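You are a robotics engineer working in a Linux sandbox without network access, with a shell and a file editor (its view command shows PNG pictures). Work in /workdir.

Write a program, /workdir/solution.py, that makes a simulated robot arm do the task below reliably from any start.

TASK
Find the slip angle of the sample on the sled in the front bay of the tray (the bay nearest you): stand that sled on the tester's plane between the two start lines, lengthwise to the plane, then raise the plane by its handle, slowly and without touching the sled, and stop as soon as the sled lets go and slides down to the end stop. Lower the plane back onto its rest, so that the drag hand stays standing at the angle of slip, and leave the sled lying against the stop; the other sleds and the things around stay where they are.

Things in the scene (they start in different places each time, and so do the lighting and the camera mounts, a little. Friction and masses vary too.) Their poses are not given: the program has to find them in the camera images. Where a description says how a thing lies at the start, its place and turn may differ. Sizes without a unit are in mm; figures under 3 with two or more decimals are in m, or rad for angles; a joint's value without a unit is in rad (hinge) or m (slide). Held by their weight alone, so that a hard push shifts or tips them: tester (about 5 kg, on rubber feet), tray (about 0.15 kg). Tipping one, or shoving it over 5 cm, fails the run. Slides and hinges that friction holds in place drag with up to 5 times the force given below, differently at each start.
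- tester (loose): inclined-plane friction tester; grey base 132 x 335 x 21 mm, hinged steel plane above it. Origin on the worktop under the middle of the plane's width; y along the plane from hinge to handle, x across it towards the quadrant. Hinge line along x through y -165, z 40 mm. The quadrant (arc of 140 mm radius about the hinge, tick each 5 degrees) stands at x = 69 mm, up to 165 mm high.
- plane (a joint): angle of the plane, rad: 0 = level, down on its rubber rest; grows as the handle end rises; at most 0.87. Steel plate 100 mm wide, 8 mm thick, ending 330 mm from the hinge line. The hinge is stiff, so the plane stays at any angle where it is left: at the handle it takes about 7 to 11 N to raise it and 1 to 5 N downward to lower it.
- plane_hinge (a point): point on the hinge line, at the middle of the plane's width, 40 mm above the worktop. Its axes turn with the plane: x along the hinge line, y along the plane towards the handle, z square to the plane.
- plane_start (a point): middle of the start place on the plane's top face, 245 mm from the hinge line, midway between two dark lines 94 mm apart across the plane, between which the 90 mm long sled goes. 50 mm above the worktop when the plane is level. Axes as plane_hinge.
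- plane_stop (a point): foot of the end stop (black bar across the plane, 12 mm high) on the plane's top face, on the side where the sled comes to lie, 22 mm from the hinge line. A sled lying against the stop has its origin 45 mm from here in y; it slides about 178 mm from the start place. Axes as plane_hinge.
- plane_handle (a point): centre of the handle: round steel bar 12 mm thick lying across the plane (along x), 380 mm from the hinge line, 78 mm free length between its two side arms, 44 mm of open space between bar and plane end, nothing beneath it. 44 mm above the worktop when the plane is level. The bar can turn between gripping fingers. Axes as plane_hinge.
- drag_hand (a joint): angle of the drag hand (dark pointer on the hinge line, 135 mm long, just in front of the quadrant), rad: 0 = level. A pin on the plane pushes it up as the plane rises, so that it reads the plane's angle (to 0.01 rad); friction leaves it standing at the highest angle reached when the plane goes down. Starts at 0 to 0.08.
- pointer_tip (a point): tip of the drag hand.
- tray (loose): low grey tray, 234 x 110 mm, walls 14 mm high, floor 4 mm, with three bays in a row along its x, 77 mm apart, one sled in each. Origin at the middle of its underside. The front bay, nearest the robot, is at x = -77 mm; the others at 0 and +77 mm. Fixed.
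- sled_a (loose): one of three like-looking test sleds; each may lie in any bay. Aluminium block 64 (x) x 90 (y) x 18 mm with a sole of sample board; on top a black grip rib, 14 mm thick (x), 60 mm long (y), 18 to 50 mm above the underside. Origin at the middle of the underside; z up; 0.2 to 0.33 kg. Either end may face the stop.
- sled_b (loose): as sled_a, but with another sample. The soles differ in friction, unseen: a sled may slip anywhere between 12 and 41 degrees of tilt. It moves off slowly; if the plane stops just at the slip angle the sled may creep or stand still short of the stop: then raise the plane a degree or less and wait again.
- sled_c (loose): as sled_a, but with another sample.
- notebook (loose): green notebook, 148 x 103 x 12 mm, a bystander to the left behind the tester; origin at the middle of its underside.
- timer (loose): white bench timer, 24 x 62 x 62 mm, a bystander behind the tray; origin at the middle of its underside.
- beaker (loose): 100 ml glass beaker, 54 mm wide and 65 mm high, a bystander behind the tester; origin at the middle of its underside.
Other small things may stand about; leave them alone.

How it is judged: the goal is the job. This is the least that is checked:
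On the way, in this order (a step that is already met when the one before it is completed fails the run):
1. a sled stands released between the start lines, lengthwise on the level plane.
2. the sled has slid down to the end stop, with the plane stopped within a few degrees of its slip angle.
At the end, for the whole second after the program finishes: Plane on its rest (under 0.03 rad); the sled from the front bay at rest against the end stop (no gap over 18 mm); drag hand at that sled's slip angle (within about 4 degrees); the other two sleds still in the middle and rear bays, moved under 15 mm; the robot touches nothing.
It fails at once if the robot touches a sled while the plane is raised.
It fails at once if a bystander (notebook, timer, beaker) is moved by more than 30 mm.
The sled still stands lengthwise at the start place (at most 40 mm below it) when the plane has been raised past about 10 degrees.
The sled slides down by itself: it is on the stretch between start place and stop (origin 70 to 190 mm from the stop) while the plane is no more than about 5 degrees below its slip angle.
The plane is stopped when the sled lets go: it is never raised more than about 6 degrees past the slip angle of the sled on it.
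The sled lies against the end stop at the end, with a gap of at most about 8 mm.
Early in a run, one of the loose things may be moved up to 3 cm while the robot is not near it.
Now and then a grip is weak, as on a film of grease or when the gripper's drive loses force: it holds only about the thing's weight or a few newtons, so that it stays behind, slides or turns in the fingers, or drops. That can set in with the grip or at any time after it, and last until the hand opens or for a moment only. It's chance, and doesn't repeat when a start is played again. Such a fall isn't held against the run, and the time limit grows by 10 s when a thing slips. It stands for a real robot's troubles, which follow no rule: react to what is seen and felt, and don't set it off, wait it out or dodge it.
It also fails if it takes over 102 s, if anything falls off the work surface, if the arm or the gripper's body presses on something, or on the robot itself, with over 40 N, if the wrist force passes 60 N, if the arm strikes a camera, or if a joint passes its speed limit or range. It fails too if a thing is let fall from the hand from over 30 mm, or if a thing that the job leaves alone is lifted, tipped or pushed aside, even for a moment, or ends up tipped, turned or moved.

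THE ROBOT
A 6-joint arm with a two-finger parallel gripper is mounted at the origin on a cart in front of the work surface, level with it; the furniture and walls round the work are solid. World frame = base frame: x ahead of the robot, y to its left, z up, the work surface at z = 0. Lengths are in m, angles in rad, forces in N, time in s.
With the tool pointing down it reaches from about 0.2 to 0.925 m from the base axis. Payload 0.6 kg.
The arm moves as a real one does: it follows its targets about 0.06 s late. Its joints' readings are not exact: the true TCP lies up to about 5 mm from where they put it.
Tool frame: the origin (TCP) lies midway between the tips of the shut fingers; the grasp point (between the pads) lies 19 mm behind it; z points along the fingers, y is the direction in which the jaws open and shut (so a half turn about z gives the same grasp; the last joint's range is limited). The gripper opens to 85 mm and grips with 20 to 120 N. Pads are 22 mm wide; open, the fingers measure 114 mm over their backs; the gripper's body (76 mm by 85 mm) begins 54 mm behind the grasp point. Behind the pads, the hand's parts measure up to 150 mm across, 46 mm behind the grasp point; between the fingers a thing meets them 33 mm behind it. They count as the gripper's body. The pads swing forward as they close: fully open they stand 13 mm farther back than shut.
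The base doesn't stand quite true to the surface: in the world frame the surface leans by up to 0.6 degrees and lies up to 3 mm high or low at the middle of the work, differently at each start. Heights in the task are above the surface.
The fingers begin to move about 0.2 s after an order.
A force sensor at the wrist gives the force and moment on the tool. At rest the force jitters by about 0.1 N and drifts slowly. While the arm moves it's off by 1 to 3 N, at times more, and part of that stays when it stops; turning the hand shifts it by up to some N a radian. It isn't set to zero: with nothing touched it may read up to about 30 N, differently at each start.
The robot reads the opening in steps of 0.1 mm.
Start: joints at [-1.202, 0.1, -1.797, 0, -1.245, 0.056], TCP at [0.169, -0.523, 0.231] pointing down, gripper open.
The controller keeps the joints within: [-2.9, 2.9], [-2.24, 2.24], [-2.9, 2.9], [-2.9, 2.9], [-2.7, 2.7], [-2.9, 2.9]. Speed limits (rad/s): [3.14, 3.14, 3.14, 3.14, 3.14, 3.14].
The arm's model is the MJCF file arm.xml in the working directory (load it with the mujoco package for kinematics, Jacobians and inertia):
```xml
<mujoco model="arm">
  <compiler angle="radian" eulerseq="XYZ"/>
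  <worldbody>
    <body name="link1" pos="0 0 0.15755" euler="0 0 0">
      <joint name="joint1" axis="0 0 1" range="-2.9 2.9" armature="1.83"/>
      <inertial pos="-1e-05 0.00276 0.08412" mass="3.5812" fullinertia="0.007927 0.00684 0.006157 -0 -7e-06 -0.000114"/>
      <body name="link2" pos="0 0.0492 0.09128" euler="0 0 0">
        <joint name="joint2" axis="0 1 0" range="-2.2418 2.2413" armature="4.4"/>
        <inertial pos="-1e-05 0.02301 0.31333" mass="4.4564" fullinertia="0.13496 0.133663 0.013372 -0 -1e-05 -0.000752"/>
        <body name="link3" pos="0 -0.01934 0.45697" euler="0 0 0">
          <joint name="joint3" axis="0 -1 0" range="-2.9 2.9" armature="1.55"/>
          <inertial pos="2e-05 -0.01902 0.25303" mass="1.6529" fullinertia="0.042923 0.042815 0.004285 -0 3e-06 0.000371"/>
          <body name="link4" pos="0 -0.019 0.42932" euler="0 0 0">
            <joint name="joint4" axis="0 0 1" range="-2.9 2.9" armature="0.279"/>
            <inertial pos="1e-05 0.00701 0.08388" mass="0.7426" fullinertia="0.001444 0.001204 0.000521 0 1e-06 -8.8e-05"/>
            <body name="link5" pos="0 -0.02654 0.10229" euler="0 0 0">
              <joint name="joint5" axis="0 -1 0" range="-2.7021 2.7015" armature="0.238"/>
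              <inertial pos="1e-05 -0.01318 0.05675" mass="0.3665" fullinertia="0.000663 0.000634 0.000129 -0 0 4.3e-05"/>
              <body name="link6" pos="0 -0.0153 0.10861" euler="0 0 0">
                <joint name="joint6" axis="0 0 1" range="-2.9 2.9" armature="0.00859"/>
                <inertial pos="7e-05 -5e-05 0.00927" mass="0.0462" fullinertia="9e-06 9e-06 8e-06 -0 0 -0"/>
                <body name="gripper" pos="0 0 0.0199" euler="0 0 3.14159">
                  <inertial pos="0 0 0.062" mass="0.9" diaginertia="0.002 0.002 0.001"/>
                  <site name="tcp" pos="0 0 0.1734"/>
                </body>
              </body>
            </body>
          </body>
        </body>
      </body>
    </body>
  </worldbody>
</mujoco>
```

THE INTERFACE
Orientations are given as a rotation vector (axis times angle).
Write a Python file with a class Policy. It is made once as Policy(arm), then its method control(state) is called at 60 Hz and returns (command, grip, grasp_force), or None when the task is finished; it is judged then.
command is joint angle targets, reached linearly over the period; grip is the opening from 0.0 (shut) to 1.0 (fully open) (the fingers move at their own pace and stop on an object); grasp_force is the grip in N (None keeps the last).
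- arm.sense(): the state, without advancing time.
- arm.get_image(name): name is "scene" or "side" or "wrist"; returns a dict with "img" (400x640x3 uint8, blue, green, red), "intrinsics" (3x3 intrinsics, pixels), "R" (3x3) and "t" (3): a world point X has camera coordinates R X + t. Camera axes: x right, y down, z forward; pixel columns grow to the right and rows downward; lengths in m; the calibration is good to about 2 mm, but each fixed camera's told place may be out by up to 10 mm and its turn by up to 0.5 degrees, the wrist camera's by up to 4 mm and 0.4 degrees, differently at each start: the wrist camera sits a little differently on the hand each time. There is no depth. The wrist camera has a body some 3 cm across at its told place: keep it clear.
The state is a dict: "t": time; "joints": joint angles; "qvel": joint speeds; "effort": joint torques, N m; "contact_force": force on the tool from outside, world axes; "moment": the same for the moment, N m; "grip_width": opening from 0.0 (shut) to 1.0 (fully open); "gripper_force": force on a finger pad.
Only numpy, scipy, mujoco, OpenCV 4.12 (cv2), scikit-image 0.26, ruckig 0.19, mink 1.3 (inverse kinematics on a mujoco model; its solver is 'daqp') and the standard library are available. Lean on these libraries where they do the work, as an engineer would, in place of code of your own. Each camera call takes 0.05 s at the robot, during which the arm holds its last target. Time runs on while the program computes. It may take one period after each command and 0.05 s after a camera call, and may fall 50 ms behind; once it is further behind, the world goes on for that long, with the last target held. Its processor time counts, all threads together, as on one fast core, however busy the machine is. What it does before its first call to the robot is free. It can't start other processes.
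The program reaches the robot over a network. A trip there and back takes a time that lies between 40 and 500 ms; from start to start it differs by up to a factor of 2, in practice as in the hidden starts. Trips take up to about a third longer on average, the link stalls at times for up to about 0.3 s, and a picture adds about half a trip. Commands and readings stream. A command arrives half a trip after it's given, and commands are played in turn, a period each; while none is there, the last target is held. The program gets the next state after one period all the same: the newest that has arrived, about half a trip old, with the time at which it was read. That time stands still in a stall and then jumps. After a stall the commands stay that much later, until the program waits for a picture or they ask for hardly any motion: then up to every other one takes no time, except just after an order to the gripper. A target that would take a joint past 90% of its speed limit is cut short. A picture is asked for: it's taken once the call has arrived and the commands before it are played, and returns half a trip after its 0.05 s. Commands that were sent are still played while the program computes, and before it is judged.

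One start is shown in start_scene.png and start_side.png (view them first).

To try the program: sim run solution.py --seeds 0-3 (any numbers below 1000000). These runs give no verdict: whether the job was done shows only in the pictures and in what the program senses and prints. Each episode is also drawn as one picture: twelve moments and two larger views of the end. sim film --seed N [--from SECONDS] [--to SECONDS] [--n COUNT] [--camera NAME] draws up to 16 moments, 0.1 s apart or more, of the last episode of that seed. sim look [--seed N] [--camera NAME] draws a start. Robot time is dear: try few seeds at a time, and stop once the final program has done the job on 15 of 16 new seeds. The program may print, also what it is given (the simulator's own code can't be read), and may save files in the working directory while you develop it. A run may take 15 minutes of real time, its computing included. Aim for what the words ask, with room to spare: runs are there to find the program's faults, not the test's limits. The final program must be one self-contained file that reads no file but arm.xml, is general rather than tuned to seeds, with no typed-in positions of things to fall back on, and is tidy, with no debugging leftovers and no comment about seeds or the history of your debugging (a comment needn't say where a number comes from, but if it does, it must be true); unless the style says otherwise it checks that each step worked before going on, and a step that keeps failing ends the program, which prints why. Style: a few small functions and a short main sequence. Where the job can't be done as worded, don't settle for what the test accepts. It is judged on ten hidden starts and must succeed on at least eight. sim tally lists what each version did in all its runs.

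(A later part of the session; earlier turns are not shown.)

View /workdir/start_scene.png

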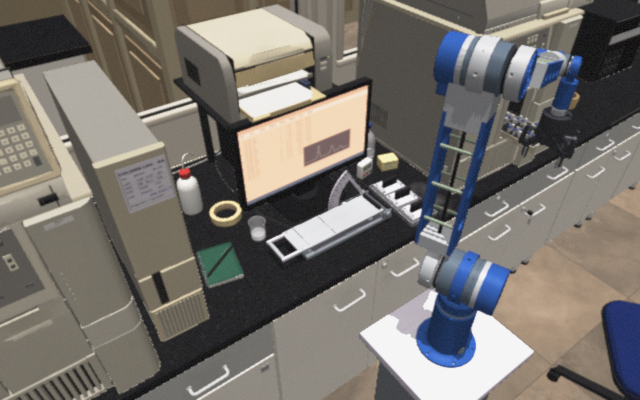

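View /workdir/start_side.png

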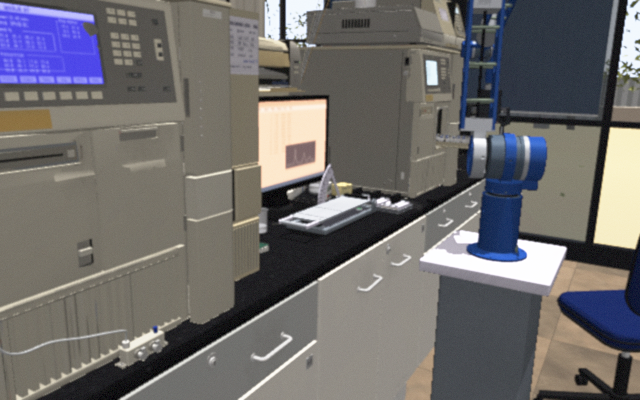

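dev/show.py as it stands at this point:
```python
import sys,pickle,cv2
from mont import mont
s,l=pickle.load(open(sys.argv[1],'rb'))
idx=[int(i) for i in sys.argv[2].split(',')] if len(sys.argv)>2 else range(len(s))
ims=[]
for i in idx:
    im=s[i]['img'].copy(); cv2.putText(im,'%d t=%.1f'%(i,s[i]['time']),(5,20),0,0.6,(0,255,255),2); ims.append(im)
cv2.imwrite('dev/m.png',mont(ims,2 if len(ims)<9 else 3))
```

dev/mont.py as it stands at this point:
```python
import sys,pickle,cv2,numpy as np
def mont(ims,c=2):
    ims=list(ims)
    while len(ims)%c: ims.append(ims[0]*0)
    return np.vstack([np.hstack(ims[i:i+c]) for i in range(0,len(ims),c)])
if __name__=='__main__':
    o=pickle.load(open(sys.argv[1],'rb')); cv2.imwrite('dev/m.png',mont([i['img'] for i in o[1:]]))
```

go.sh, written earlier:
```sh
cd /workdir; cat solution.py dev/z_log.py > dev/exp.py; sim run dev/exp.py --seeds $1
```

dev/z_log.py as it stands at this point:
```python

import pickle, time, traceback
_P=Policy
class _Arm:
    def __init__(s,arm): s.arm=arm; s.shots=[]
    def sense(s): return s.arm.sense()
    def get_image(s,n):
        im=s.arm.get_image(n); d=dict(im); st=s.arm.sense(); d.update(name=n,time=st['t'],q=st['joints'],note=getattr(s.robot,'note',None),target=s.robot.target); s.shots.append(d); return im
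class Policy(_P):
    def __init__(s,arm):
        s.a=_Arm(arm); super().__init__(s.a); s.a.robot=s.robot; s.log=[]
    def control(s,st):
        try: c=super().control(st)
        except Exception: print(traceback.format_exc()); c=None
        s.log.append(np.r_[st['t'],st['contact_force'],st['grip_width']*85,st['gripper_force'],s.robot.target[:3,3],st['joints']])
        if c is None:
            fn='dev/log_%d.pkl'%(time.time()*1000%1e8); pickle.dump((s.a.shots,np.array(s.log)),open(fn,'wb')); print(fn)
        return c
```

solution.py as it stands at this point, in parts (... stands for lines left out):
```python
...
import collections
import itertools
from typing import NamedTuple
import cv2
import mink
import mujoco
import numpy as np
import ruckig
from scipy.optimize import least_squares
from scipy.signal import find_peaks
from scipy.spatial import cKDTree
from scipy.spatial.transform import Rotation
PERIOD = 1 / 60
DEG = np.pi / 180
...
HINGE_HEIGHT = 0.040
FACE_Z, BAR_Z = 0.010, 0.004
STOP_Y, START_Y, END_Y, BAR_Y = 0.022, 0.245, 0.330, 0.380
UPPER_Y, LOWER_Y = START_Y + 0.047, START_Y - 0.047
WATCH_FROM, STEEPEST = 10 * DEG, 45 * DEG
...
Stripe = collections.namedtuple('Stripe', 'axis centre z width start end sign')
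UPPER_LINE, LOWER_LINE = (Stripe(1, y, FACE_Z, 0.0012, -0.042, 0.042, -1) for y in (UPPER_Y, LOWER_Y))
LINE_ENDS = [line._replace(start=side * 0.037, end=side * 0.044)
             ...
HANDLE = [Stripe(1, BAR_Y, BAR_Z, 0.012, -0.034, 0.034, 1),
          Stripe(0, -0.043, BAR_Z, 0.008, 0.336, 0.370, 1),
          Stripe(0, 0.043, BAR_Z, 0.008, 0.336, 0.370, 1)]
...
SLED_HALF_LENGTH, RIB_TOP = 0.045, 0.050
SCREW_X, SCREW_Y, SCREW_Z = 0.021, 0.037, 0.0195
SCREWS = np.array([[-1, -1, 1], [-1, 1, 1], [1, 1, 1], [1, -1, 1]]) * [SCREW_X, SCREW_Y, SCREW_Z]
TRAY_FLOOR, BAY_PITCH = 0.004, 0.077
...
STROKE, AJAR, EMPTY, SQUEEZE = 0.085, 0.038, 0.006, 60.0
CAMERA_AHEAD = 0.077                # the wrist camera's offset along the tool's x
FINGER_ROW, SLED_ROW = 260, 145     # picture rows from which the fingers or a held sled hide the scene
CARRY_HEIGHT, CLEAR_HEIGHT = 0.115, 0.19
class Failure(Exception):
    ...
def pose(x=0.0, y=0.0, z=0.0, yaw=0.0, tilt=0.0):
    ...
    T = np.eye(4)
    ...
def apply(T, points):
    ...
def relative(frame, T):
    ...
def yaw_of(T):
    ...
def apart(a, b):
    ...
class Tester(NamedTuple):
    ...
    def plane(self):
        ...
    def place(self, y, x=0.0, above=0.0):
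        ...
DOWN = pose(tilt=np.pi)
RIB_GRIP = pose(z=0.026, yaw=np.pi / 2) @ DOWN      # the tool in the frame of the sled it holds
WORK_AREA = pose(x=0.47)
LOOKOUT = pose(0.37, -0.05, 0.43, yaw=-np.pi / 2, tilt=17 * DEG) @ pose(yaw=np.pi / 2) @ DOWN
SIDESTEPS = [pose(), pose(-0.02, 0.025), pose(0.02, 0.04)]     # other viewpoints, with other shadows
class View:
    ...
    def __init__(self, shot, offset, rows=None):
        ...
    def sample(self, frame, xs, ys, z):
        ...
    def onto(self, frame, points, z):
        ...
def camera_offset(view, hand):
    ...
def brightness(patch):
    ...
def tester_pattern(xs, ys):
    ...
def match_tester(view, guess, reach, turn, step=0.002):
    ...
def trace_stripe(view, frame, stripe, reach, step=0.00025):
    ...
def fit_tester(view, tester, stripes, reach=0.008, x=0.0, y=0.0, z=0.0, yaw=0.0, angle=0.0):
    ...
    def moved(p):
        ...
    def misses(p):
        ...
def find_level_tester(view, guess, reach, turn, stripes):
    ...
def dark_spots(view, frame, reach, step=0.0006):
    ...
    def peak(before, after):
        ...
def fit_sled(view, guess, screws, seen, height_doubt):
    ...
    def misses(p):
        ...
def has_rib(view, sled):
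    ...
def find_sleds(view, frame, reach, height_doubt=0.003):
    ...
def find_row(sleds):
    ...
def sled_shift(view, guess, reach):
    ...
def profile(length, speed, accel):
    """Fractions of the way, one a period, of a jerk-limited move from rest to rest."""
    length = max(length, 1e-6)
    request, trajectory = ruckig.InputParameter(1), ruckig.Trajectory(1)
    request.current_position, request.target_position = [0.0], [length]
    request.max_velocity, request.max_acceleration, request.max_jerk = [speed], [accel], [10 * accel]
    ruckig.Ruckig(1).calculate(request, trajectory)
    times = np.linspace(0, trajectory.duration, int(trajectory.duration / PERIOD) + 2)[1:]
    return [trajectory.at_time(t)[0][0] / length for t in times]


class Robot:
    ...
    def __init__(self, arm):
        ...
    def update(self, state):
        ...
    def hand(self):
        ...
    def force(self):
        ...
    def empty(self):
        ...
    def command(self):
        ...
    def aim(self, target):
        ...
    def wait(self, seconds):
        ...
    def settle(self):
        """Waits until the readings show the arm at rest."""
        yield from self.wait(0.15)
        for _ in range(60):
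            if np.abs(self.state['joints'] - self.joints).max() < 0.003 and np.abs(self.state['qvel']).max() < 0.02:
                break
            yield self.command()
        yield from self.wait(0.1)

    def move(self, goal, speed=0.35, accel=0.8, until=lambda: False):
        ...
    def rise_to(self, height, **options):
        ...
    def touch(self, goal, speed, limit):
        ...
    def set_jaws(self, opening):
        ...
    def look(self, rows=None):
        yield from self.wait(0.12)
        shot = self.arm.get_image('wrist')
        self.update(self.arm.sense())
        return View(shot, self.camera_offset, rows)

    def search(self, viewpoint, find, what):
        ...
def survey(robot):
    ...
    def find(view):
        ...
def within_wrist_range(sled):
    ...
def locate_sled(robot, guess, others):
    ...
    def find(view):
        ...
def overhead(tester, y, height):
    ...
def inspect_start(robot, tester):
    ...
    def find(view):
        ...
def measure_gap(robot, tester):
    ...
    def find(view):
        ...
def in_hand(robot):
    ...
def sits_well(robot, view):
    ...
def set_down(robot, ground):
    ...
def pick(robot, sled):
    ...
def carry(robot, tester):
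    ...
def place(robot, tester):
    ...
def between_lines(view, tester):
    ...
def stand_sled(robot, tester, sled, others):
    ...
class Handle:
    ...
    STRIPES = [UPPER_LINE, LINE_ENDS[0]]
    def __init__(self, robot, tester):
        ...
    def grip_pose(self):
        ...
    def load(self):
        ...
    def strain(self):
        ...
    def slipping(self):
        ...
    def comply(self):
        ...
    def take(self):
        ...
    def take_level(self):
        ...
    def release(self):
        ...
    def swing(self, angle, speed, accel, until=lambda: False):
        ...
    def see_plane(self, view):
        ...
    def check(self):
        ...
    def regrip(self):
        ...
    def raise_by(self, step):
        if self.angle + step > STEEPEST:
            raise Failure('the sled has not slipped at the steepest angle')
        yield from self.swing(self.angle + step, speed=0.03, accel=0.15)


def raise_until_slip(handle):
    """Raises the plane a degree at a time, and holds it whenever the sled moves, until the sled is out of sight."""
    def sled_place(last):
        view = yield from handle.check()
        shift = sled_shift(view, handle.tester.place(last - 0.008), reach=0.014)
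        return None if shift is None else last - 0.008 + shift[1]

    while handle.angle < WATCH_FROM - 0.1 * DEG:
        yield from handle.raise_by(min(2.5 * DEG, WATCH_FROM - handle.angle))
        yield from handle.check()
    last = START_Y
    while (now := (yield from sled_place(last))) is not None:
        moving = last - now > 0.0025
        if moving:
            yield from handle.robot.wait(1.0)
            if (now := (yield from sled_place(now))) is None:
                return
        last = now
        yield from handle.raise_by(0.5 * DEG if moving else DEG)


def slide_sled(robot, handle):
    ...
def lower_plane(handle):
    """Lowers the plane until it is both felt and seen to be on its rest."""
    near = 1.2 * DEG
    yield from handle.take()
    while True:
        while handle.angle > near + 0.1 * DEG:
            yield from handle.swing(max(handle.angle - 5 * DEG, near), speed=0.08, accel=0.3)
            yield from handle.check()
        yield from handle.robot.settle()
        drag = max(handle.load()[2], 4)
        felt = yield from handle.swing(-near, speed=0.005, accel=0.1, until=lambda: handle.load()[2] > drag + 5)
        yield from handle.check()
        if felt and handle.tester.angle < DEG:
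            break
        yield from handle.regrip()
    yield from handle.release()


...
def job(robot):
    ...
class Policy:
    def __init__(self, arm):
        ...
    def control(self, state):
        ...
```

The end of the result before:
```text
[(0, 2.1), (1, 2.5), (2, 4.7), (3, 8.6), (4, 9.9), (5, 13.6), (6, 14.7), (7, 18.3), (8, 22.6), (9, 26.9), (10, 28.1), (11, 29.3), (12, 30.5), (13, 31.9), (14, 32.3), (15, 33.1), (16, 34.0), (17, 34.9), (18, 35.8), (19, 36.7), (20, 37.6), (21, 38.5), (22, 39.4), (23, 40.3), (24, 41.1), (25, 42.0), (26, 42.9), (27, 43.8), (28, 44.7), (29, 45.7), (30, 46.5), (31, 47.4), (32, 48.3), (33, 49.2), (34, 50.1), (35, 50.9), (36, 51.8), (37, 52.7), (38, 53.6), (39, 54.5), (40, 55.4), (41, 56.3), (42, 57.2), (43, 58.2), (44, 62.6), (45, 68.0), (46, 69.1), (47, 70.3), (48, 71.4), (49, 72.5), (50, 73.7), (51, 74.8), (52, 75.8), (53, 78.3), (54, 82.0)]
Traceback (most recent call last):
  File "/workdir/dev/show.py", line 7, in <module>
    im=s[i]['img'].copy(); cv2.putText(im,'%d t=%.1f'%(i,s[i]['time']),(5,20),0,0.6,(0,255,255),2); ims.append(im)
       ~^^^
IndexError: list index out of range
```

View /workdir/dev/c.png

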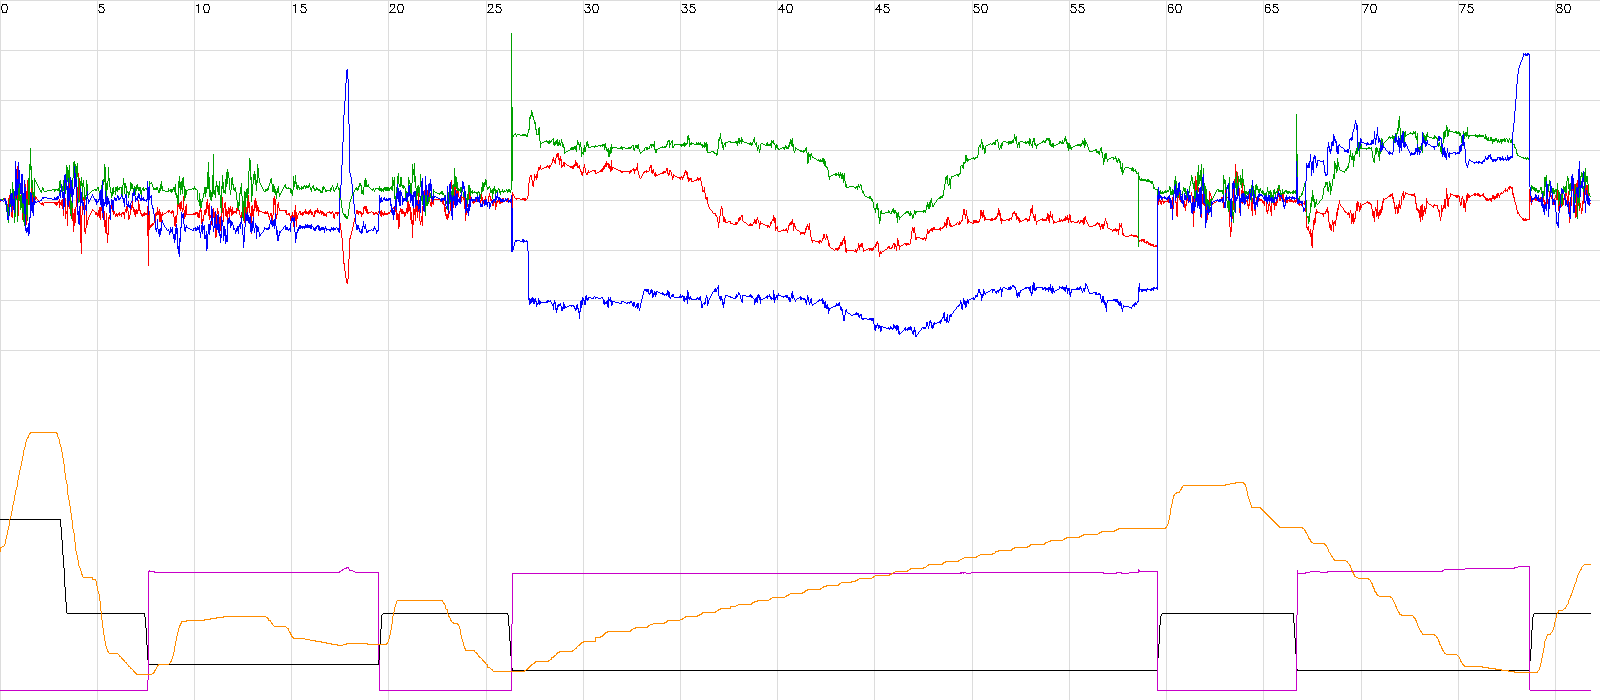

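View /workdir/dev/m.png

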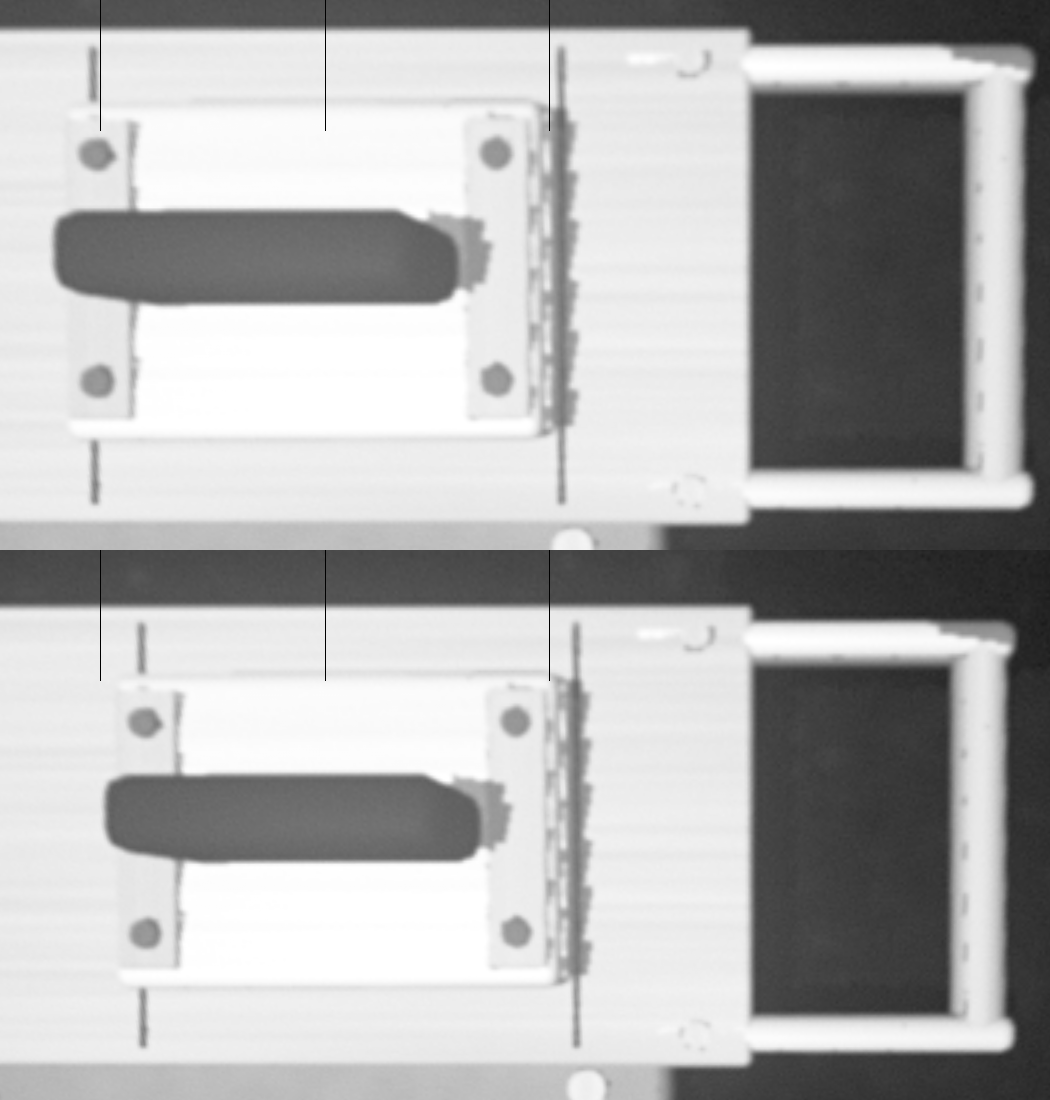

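```bash
cd /workdir; python - <<'E'
s=open('solution.py').read()
s=s.replace("speed=0.03, accel=0.15)","speed=0.035, accel=0.25)")
s=s.replace("speed=0.08, accel=0.3)","speed=0.1, accel=0.45)")
s=s.replace("yield from self.wait(0.12)","yield from self.wait(0.1)")
s=s.replace("[10 * accel]","[14 * accel]")
s=s.replace("""        yield from handle.raise_by(min(2.5 * DEG, WATCH_FROM - handle.angle))
        yield from handle.check()
""","""        yield from handle.check()
        yield from handle.raise_by(min(2.5 * DEG, WATCH_FROM - handle.angle))
""") if False else s
open('solution.py','w').write(s)
s=open('dev/z_log.py').read()
s=s.replace("        if c is None:\n","        if c is None:\n            s.a.get_image('scene')\n")
s=s.replace("note=getattr(s.robot,'note',None)","off=s.robot.camera_offset")
s=s.replace("class _Arm:","""_ss=sled_shift; TR=[]
def sled_shift(v,g,reach):
    r=_ss(v,g,reach)
    if reach==0.014: TR.append('%.1f:%s'%(np.degrees(np.arcsin(g[2,1])),'-' if r is None else '%.1f'%(r[1]*1000-8)))
    return r
class _Arm:""").replace("print(fn)","print(fn,'off %.1f'%(s.robot.camera_offset*1000),' '.join(TR))")
open('dev/z_log.py','w').write(s)
E
sh dev/go.sh 4-9
```

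```text
seed 4: ran (65.01 s, 0.2 s of it while the program computed)
  peaks (forces smoothed over 0.04 s; joint_speed as a share of its limit): {'wrist_N': 16.22, 'joint_speed': 0.64}
  printed:
    sled +0.1 mm along, +1.1 mm across, +0.4 deg from the start place
    sled -0.7 mm from the stop at 28.6 deg
    done: slip angle 28.6 deg, plane on its rest, gap at the stop 0.4 mm
    dev/log_22221612.pkl off 1.0 9.8:0.7 10.7:-0.4 11.7:-0.1 12.7:-0.0 13.7:-0.0 14.8:-0.1 15.8:-0.0 16.7:-0.1 17.7:-0.0 18.7:-0.0 19.7:-0.0 20.7:-0.0 21.7:0.0 22.7:0.0 23.7:-0.1 24.7:-0.0 25.6:-0.1 26.6:-0.0 27.6:0.1 28.6:-6.1 28.6:-
seed 5: ran (70.66 s, 0.21 s of it while the program computed)
  peaks (forces smoothed over 0.04 s; joint_speed as a share of its limit): {'wrist_N': 16.16, 'joint_speed': 0.61}
  printed:
    sled +0.3 mm along, +1.4 mm across, -0.1 deg from the start place
    sled 178.4 mm from the stop at 9.9 deg
    sled 0.4 mm from the stop at 21.7 deg
    done: slip angle 21.7 deg, plane on its rest, gap at the stop 1.1 mm
    dev/log_22226177.pkl off 1.6 9.9:- 10.5:1.4 11.5:-0.3 12.5:-0.1 13.5:-0.1 14.6:0.2 15.7:-0.1 16.6:-0.0 17.7:0.0 18.7:-0.0 19.7:-0.1 20.7:-2.1 21.7:-
seed 6: ran (86.88 s, 0.26 s of it while the program computed)
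  peaks (forces smoothed over 0.04 s; joint_speed as a share of its limit): {'wrist_N': 17.4, 'joint_speed': 0.63}
  printed:
    sled +0.6 mm along, +0.8 mm across, +0.3 deg from the start place
    sled 177.6 mm from the stop at 9.8 deg
    sled -0.5 mm from the stop at 37.7 deg
    done: slip angle 37.7 deg, plane on its rest, gap at the stop 0.6 mm
    dev/log_22250785.pkl off 2.1 9.8:- 10.4:1.2 11.4:-0.4 12.4:-0.1 13.4:0.0 14.5:-0.0 15.6:-0.1 16.5:-0.0 17.6:-0.0 18.6:0.1 19.6:-0.0 20.6:0.1 21.6:0.1 22.6:-0.0 23.6:-0.1 24.6:0.0 25.6:-0.1 26.7:0.0 27.6:0.0 28.7:0.1 29.7:-0.0 30.7:0.1 31.7:0.0 32.7:0.0 33.7:-0.1 34.7:-0.0 35.7:-0.0 36.7:0.1 37.7:-6.5 37.7:-
seed 7: ran (59.68 s, 0.17 s of it while the program computed)
  peaks (forces smoothed over 0.04 s; joint_speed as a share of its limit): {'wrist_N': 16.76, 'joint_speed': 0.65}
  printed:
    sled +0.1 mm along, +0.9 mm across, +0.1 deg from the start place
    sled 0.6 mm from the stop at 20.1 deg
    done: slip angle 20.1 deg, plane on its rest, gap at the stop 1.0 mm
    dev/log_22213067.pkl off -0.0 10.1:1.0 10.9:-0.2 11.9:0.1 12.9:-0.1 13.9:0.1 15.0:0.0 16.0:0.1 17.1:-0.0 18.1:-0.0 19.1:-0.0 20.1:-3.3 20.1:-
seed 8: stopped at 27.95 s: the arm or the gripper's body pressed on something with over 40 N (arm wrist1 on tower_module_c1) (27.95 s, 0.19 s of it while the program computed)
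  peaks (forces smoothed over 0.04 s; joint_speed as a share of its limit): {'wrist_N': 28.78, 'joint_speed': 0.59}
  printed:
    the sled slipped on lifting
    sled +0.3 mm along, +1.2 mm across, -0.1 deg from the start place
seed 9: stopped at 102.01 s: out of time (102.01 s, 0.21 s of it while the program computed)
  peaks (forces smoothed over 0.04 s; joint_speed as a share of its limit): {'wrist_N': 13.44, 'joint_speed': 0.59}
  printed:
    sled +0.1 mm along, +2.3 mm across, +0.4 deg from the start place
    sled 177.6 mm from the stop at 9.7 deg
    sled 177.7 mm from the stop at 10.2 deg
    sled 177.7 mm from the stop at 10.8 deg
    sled -0.9 mm from the stop at 38.4 deg
seed 4 drawn, picture: /workdir/pics/film_15_4.png
seed 5 drawn, picture: /workdir/pics/film_15_5.png
seed 6 drawn, picture: /workdir/pics/film_15_6.png
seed 7 drawn, picture: /workdir/pics/film_15_7.png
seed 8 drawn, picture: /workdir/pics/film_15_8.png
seed 9 drawn, picture: /workdir/pics/film_15_9.png
6 run
```

View /workdir/pics/film_15_8.png

```bash
cd /workdir; python dev/show.py dev/log_22226177.pkl 9,13,14,15,17,18; cat > dev/t6.py <<'E'
import pickle,glob,numpy as np
for f in sorted(glob.glob('dev/log_22*.pkl')):
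    s,l=pickle.load(open(f,'rb')); print(f,'sled',s[3]['target'][:2,3].round(3),'handle',s[9]['target'][:3,3].round(3),np.degrees(np.arctan2(*s[9]['target'][1::-1,0])).round(1))
E
python dev/t6.py
```

View /workdir/dev/m.png

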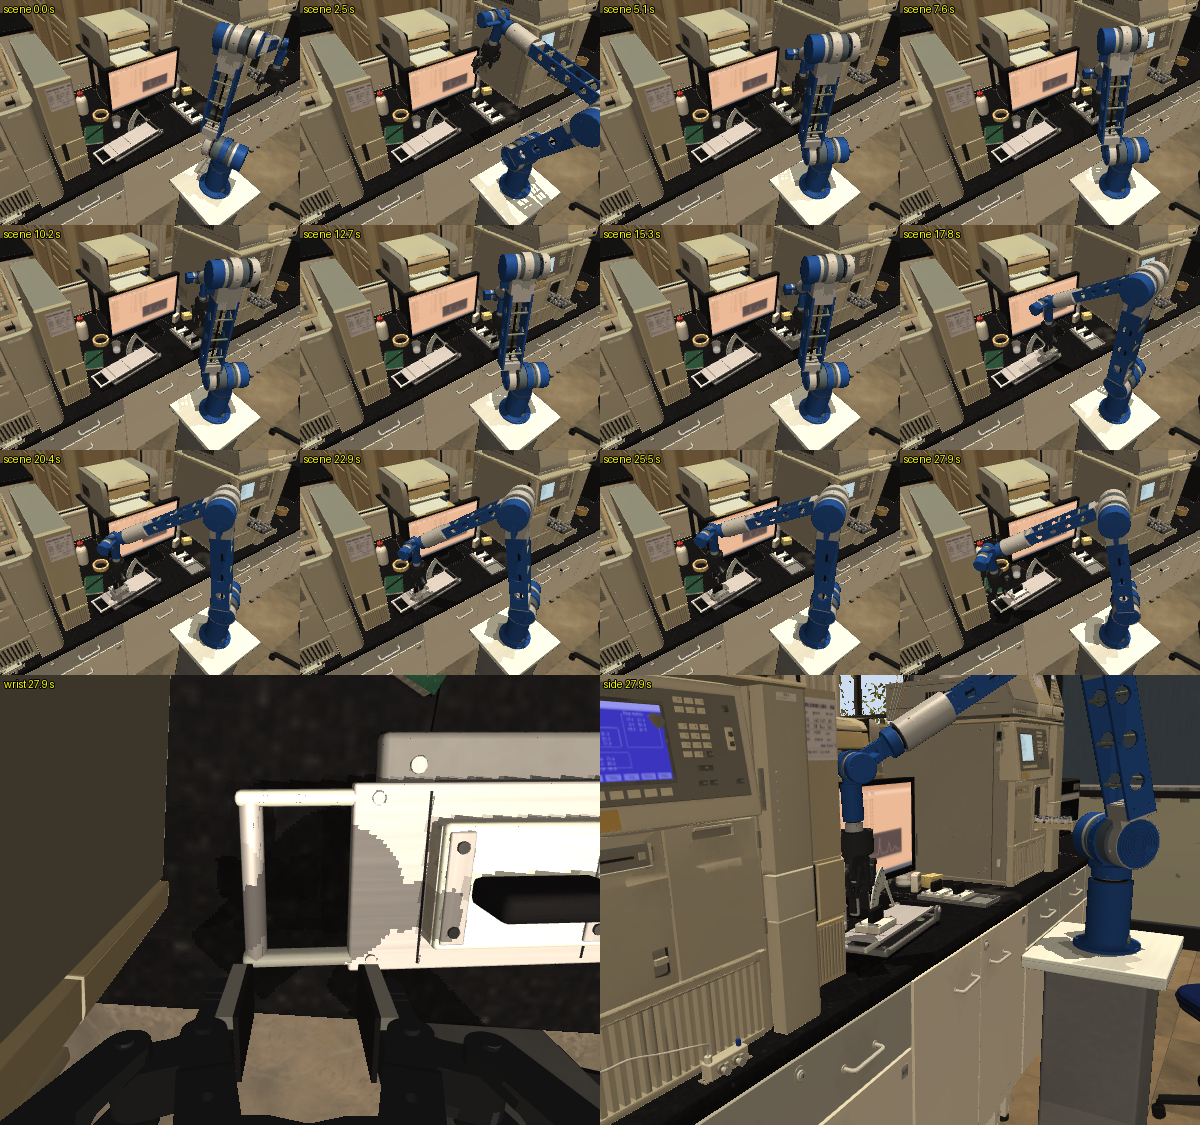

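```text
dev/log_22048509.pkl sled [ 0.398 -0.363] handle [0.434 0.218 0.03 ] 9.6
dev/log_22051080.pkl sled [ 0.393 -0.293] handle [0.486 0.198 0.028] 1.3
dev/log_22083925.pkl sled [ 0.395 -0.345] handle [0.516 0.32  0.031] -9.4
dev/log_22213067.pkl sled [ 0.395 -0.349] handle [0.474 0.206 0.032] -6.6
dev/log_22221612.pkl sled [ 0.389 -0.348] handle [0.5   0.191 0.029] -10.1
dev/log_22226177.pkl sled [ 0.399 -0.268] handle [0.474 0.225 0.028] -5.6
dev/log_22250785.pkl sled [ 0.425 -0.313] handle [0.496 0.296 0.035] -3.5
```

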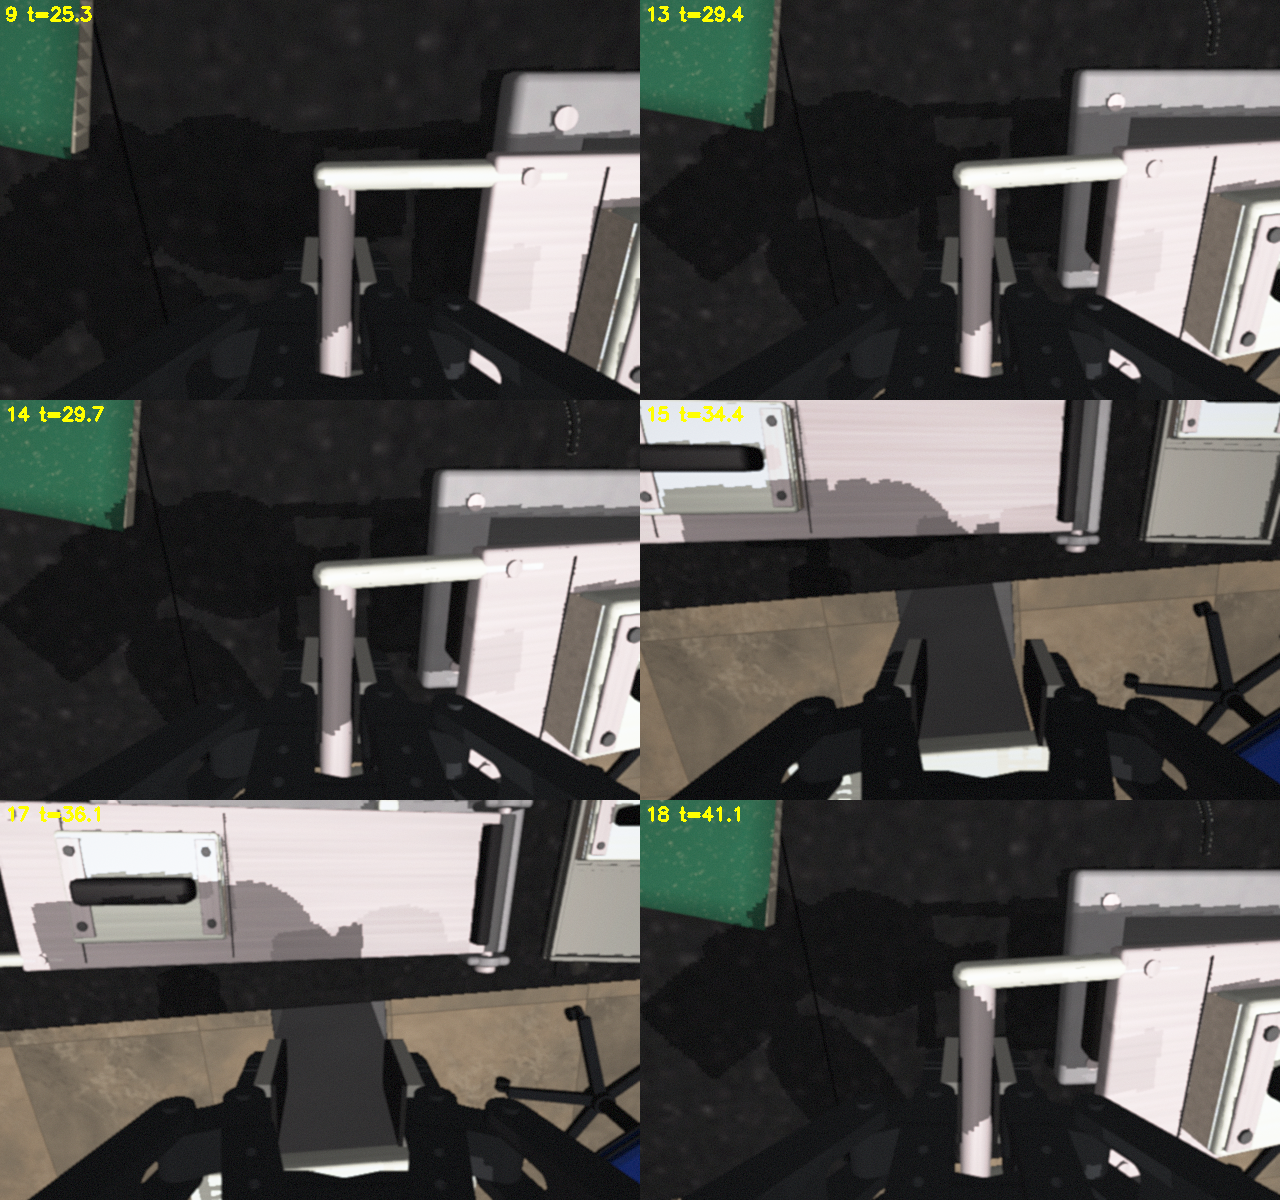

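```bash
cd /workdir; cat > dev/probe_tail.py <<'E'

def job(robot):
    tester,row = yield from survey(robot)
    print('bar',apply(tester.base,[0,BAR_Y,0]).round(3),round(yaw_of(tester.base)/DEG,1),'hinge',tester.base[:2,3].round(3),'sled',row[0][:2,3].round(3))
    if apply(tester.base,[0,BAR_Y,0])[1]>0.33:
        yield from robot.move(pose(0.42,0.22,0.25)@DOWN)
        yield from robot.look(); robot.arm.get_image('side'); robot.arm.get_image('scene')
        yield from robot.move(pose(0.36,0.0,0.2)@DOWN)
        yield from robot.look(); robot.arm.get_image('side'); robot.arm.get_image('scene')
E
cat solution.py dev/probe_tail.py dev/z_log.py > dev/probe.py; sim run dev/probe.py --seeds 8-19 | grep -v -e drawn -e peaks -e printed
```

```text
seed 8: ran (8.03 s, 0.19 s of it while the program computed)
    bar [0.434 0.397 0.041] 5.8 hinge [0.472 0.018] sled [ 0.413 -0.256]
    dev/log_22430059.pkl off -0.8 
seed 9: ran (8.28 s, 0.23 s of it while the program computed)
    bar [0.399 0.356 0.044] 5.7 hinge [ 0.436 -0.022] sled [ 0.421 -0.276]
    dev/log_22430306.pkl off 1.6 
seed 10: ran (4.31 s, 0.22 s of it while the program computed)
    bar [0.466 0.192 0.044] -8.7 hinge [ 0.409 -0.184] sled [ 0.396 -0.316]
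    dev/log_22422616.pkl off -1.6 
seed 11: ran (4.03 s, 0.16 s of it while the program computed)
    bar [0.504 0.253 0.036] -11.4 hinge [ 0.429 -0.119] sled [ 0.404 -0.352]
    dev/log_22422892.pkl off 1.4 
seed 12: ran (3.99 s, 0.18 s of it while the program computed)
    bar [0.505 0.315 0.048] -7.8 hinge [ 0.454 -0.061] sled [ 0.416 -0.299]
    dev/log_22432781.pkl off 0.5 
seed 13: ran (4.16 s, 0.17 s of it while the program computed)
    bar [0.513 0.308 0.046] -6.1 hinge [ 0.472 -0.07 ] sled [ 0.405 -0.278]
    dev/log_22433191.pkl off 0.0 
seed 14: ran (4.22 s, 0.22 s of it while the program computed)
    bar [0.431 0.185 0.042] 7.7 hinge [ 0.482 -0.192] sled [ 0.406 -0.323]
    dev/log_22438736.pkl off 1.5 
seed 15: ran (4.31 s, 0.24 s of it while the program computed)
    bar [0.503 0.252 0.047] -11.2 hinge [ 0.429 -0.121] sled [ 0.379 -0.335]
    dev/log_22440378.pkl off -3.0 
seed 16: ran (8.5 s, 0.17 s of it while the program computed)
    bar [0.469 0.341 0.046] -4.2 hinge [ 0.441 -0.038] sled [ 0.417 -0.285]
    dev/log_22450518.pkl off -0.2 
seed 17: ran (4.23 s, 0.17 s of it while the program computed)
    bar [0.501 0.321 0.052] -3.8 hinge [ 0.476 -0.058] sled [ 0.386 -0.374]
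    dev/log_22442446.pkl off -0.2 
seed 18: ran (4.09 s, 0.2 s of it while the program computed)
    bar [0.512 0.292 0.049] -10.1 hinge [ 0.446 -0.082] sled [ 0.423 -0.286]
    dev/log_22447454.pkl off 1.3 
seed 19: ran (4.15 s, 0.21 s of it while the program computed)
    bar [0.529 0.275 0.047] -10.7 hinge [ 0.458 -0.098] sled [ 0.401 -0.327]
    dev/log_22448961.pkl off -1.5 
12 run
```

```bash
cd /workdir; cat > dev/t7.py <<'E'
import pickle,sys,glob
sys.path.insert(0,'.')
from solution import *
s,l=pickle.load(open('dev/log_22430059.pkl','rb'))
print([(d['name'],d['time']) for d in s])
m=mujoco.MjModel.from_xml_path('arm.xml'); D=mujoco.MjData(m)
ims=[]
for d in s:
    if d['name']=='wrist': continue
    D.qpos[:]=d['q']; mujoco.mj_kinematics(m,D)
    P=View(d,0).projection; im=cv2.resize(d['img'],None,fx=4,fy=4,interpolation=cv2.INTER_CUBIC)
    def pr(X): u=P@np.r_[X,1]; return (u[:2]/u[2]*4+1.5).astype(int)
    p=D.body('link5').xpos; R=D.body('link5').xmat.reshape(3,3)
    for k in np.arange(-0.06,0.141,0.02): cv2.circle(im,tuple(pr(p+R[:,1]*k)),3,(0,0,255) if abs(k)>1e-6 else (0,255,0),-1)
    for k in np.arange(-0.06,0.061,0.02): cv2.circle(im,tuple(pr(p+R[:,1]*0.06+[0,0,k])),2,(0,255,255),-1)
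    c=pr(p); im=cv2.copyMakeBorder(im,300,300,300,300,0); ims.append(im[c[1]+50:c[1]+650,c[0]:c[0]+600])
from mont import mont
cv2.imwrite('dev/c.png',mont(ims[:4]))
w=[d for d in s if d['name']=='wrist']
cv2.imwrite('dev/m.png',mont([w[0]['img'],w[-2]['img'],s[-1]['img'],s[-3]['img']]))
E
PYTHONPATH=dev python dev/t7.py
```

View /workdir/dev/c.png

View /workdir/dev/m.png

```text
Traceback (most recent call last):
  File "/workdir/dev/t7.py", line 3, in <module>
    from solution import *
  File "/workdir/solution.py", line 10, in <module>
    import cv2
ModuleNotFoundError: No module named 'cv2'
```

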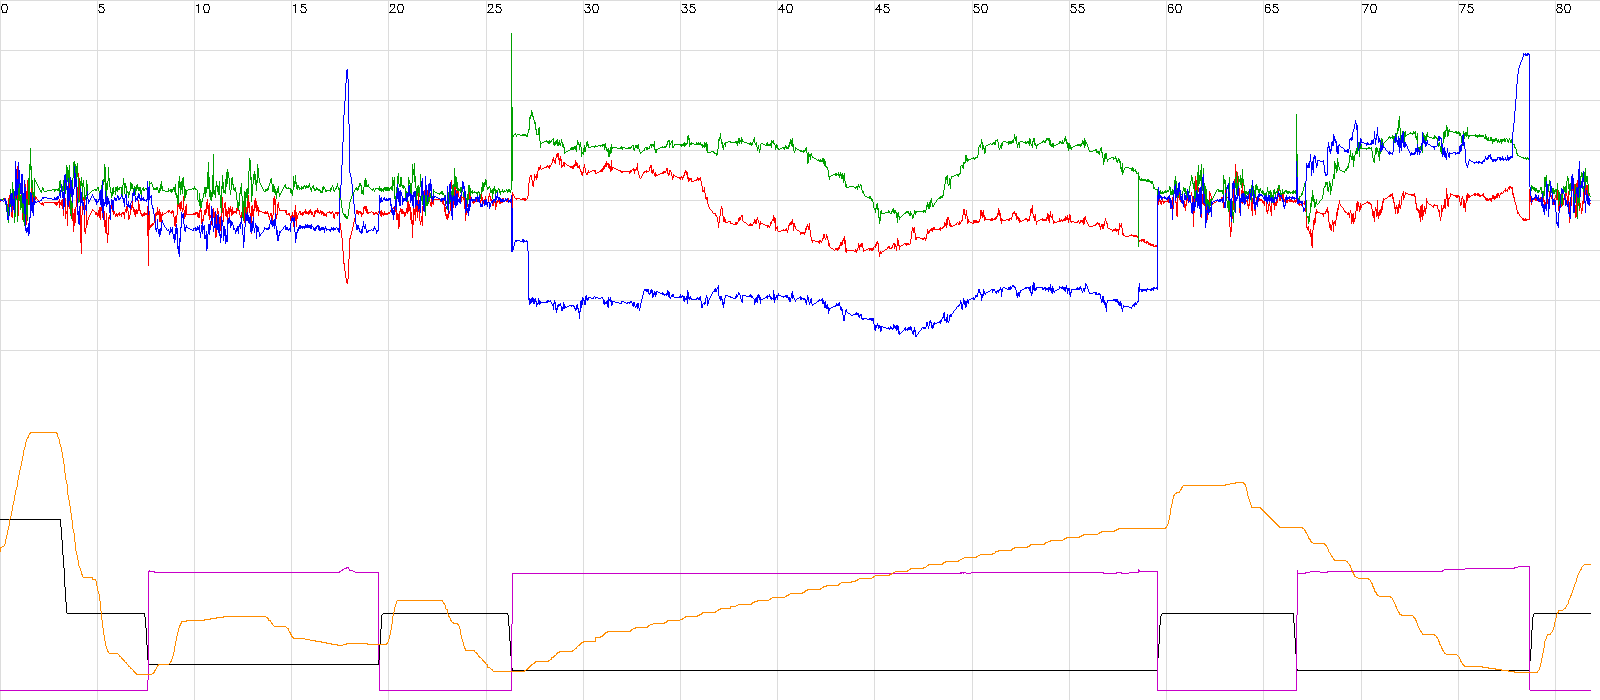

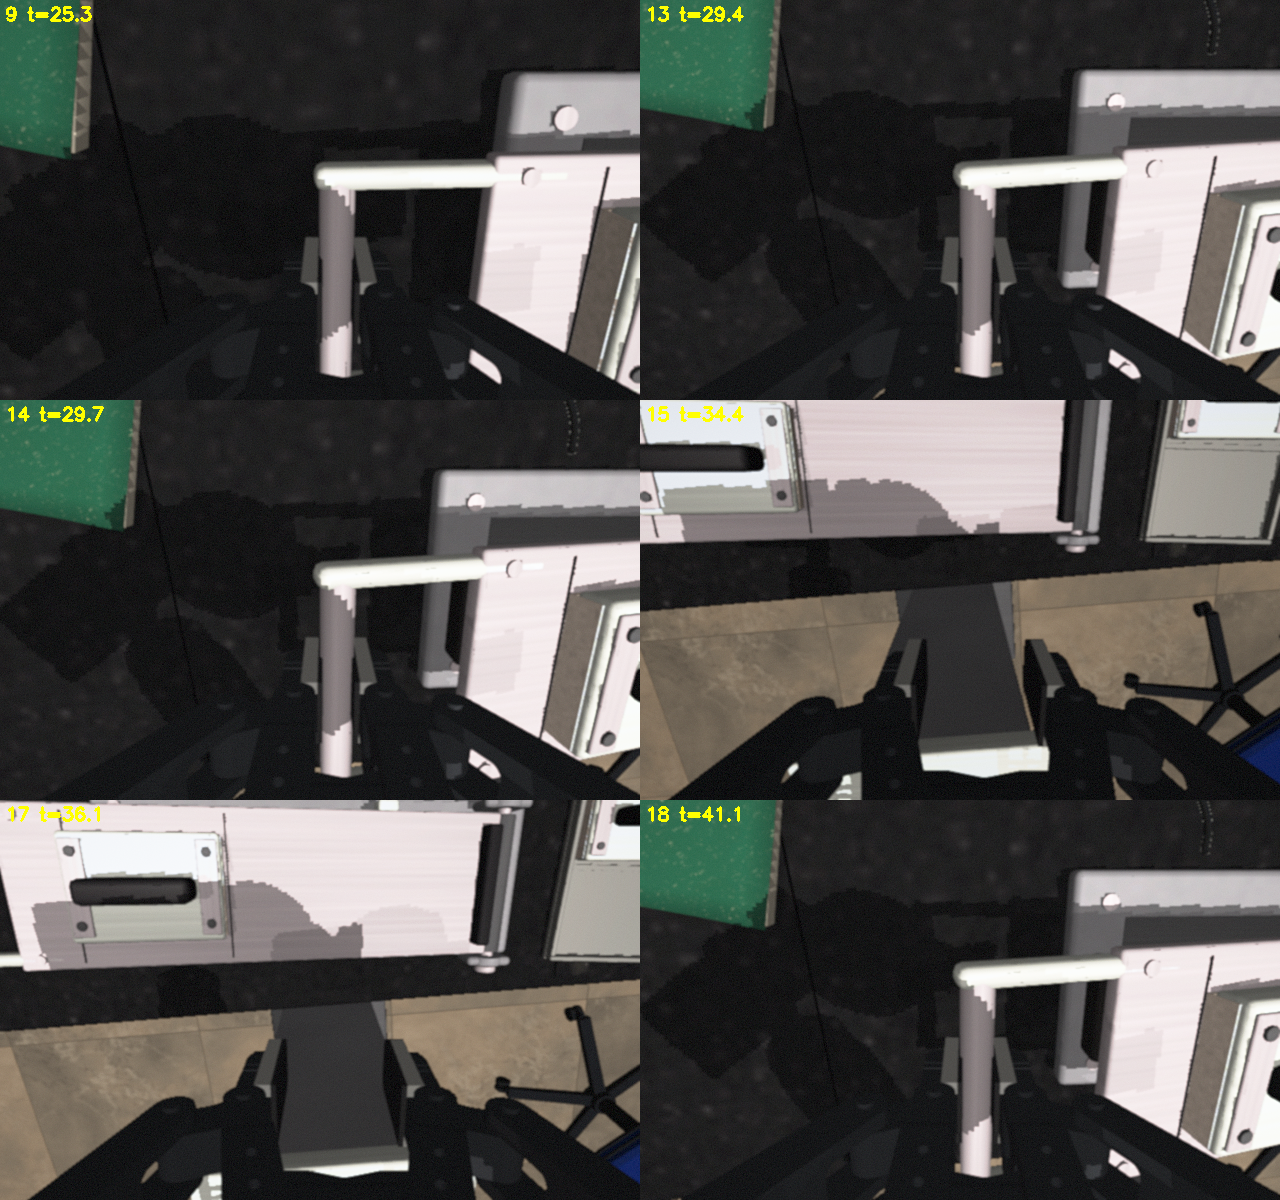

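```bash
cd /workdir; python dev/t7.py
```

View /workdir/dev/c.png

View /workdir/dev/m.png

```text
[('wrist', 1.9917), ('wrist', 2.4833), ('wrist', 4.3833), ('side', 4.5667), ('scene', 4.7417), ('wrist', 6.2083), ('side', 6.375), ('scene', 6.5417), ('scene', 6.7)]
```

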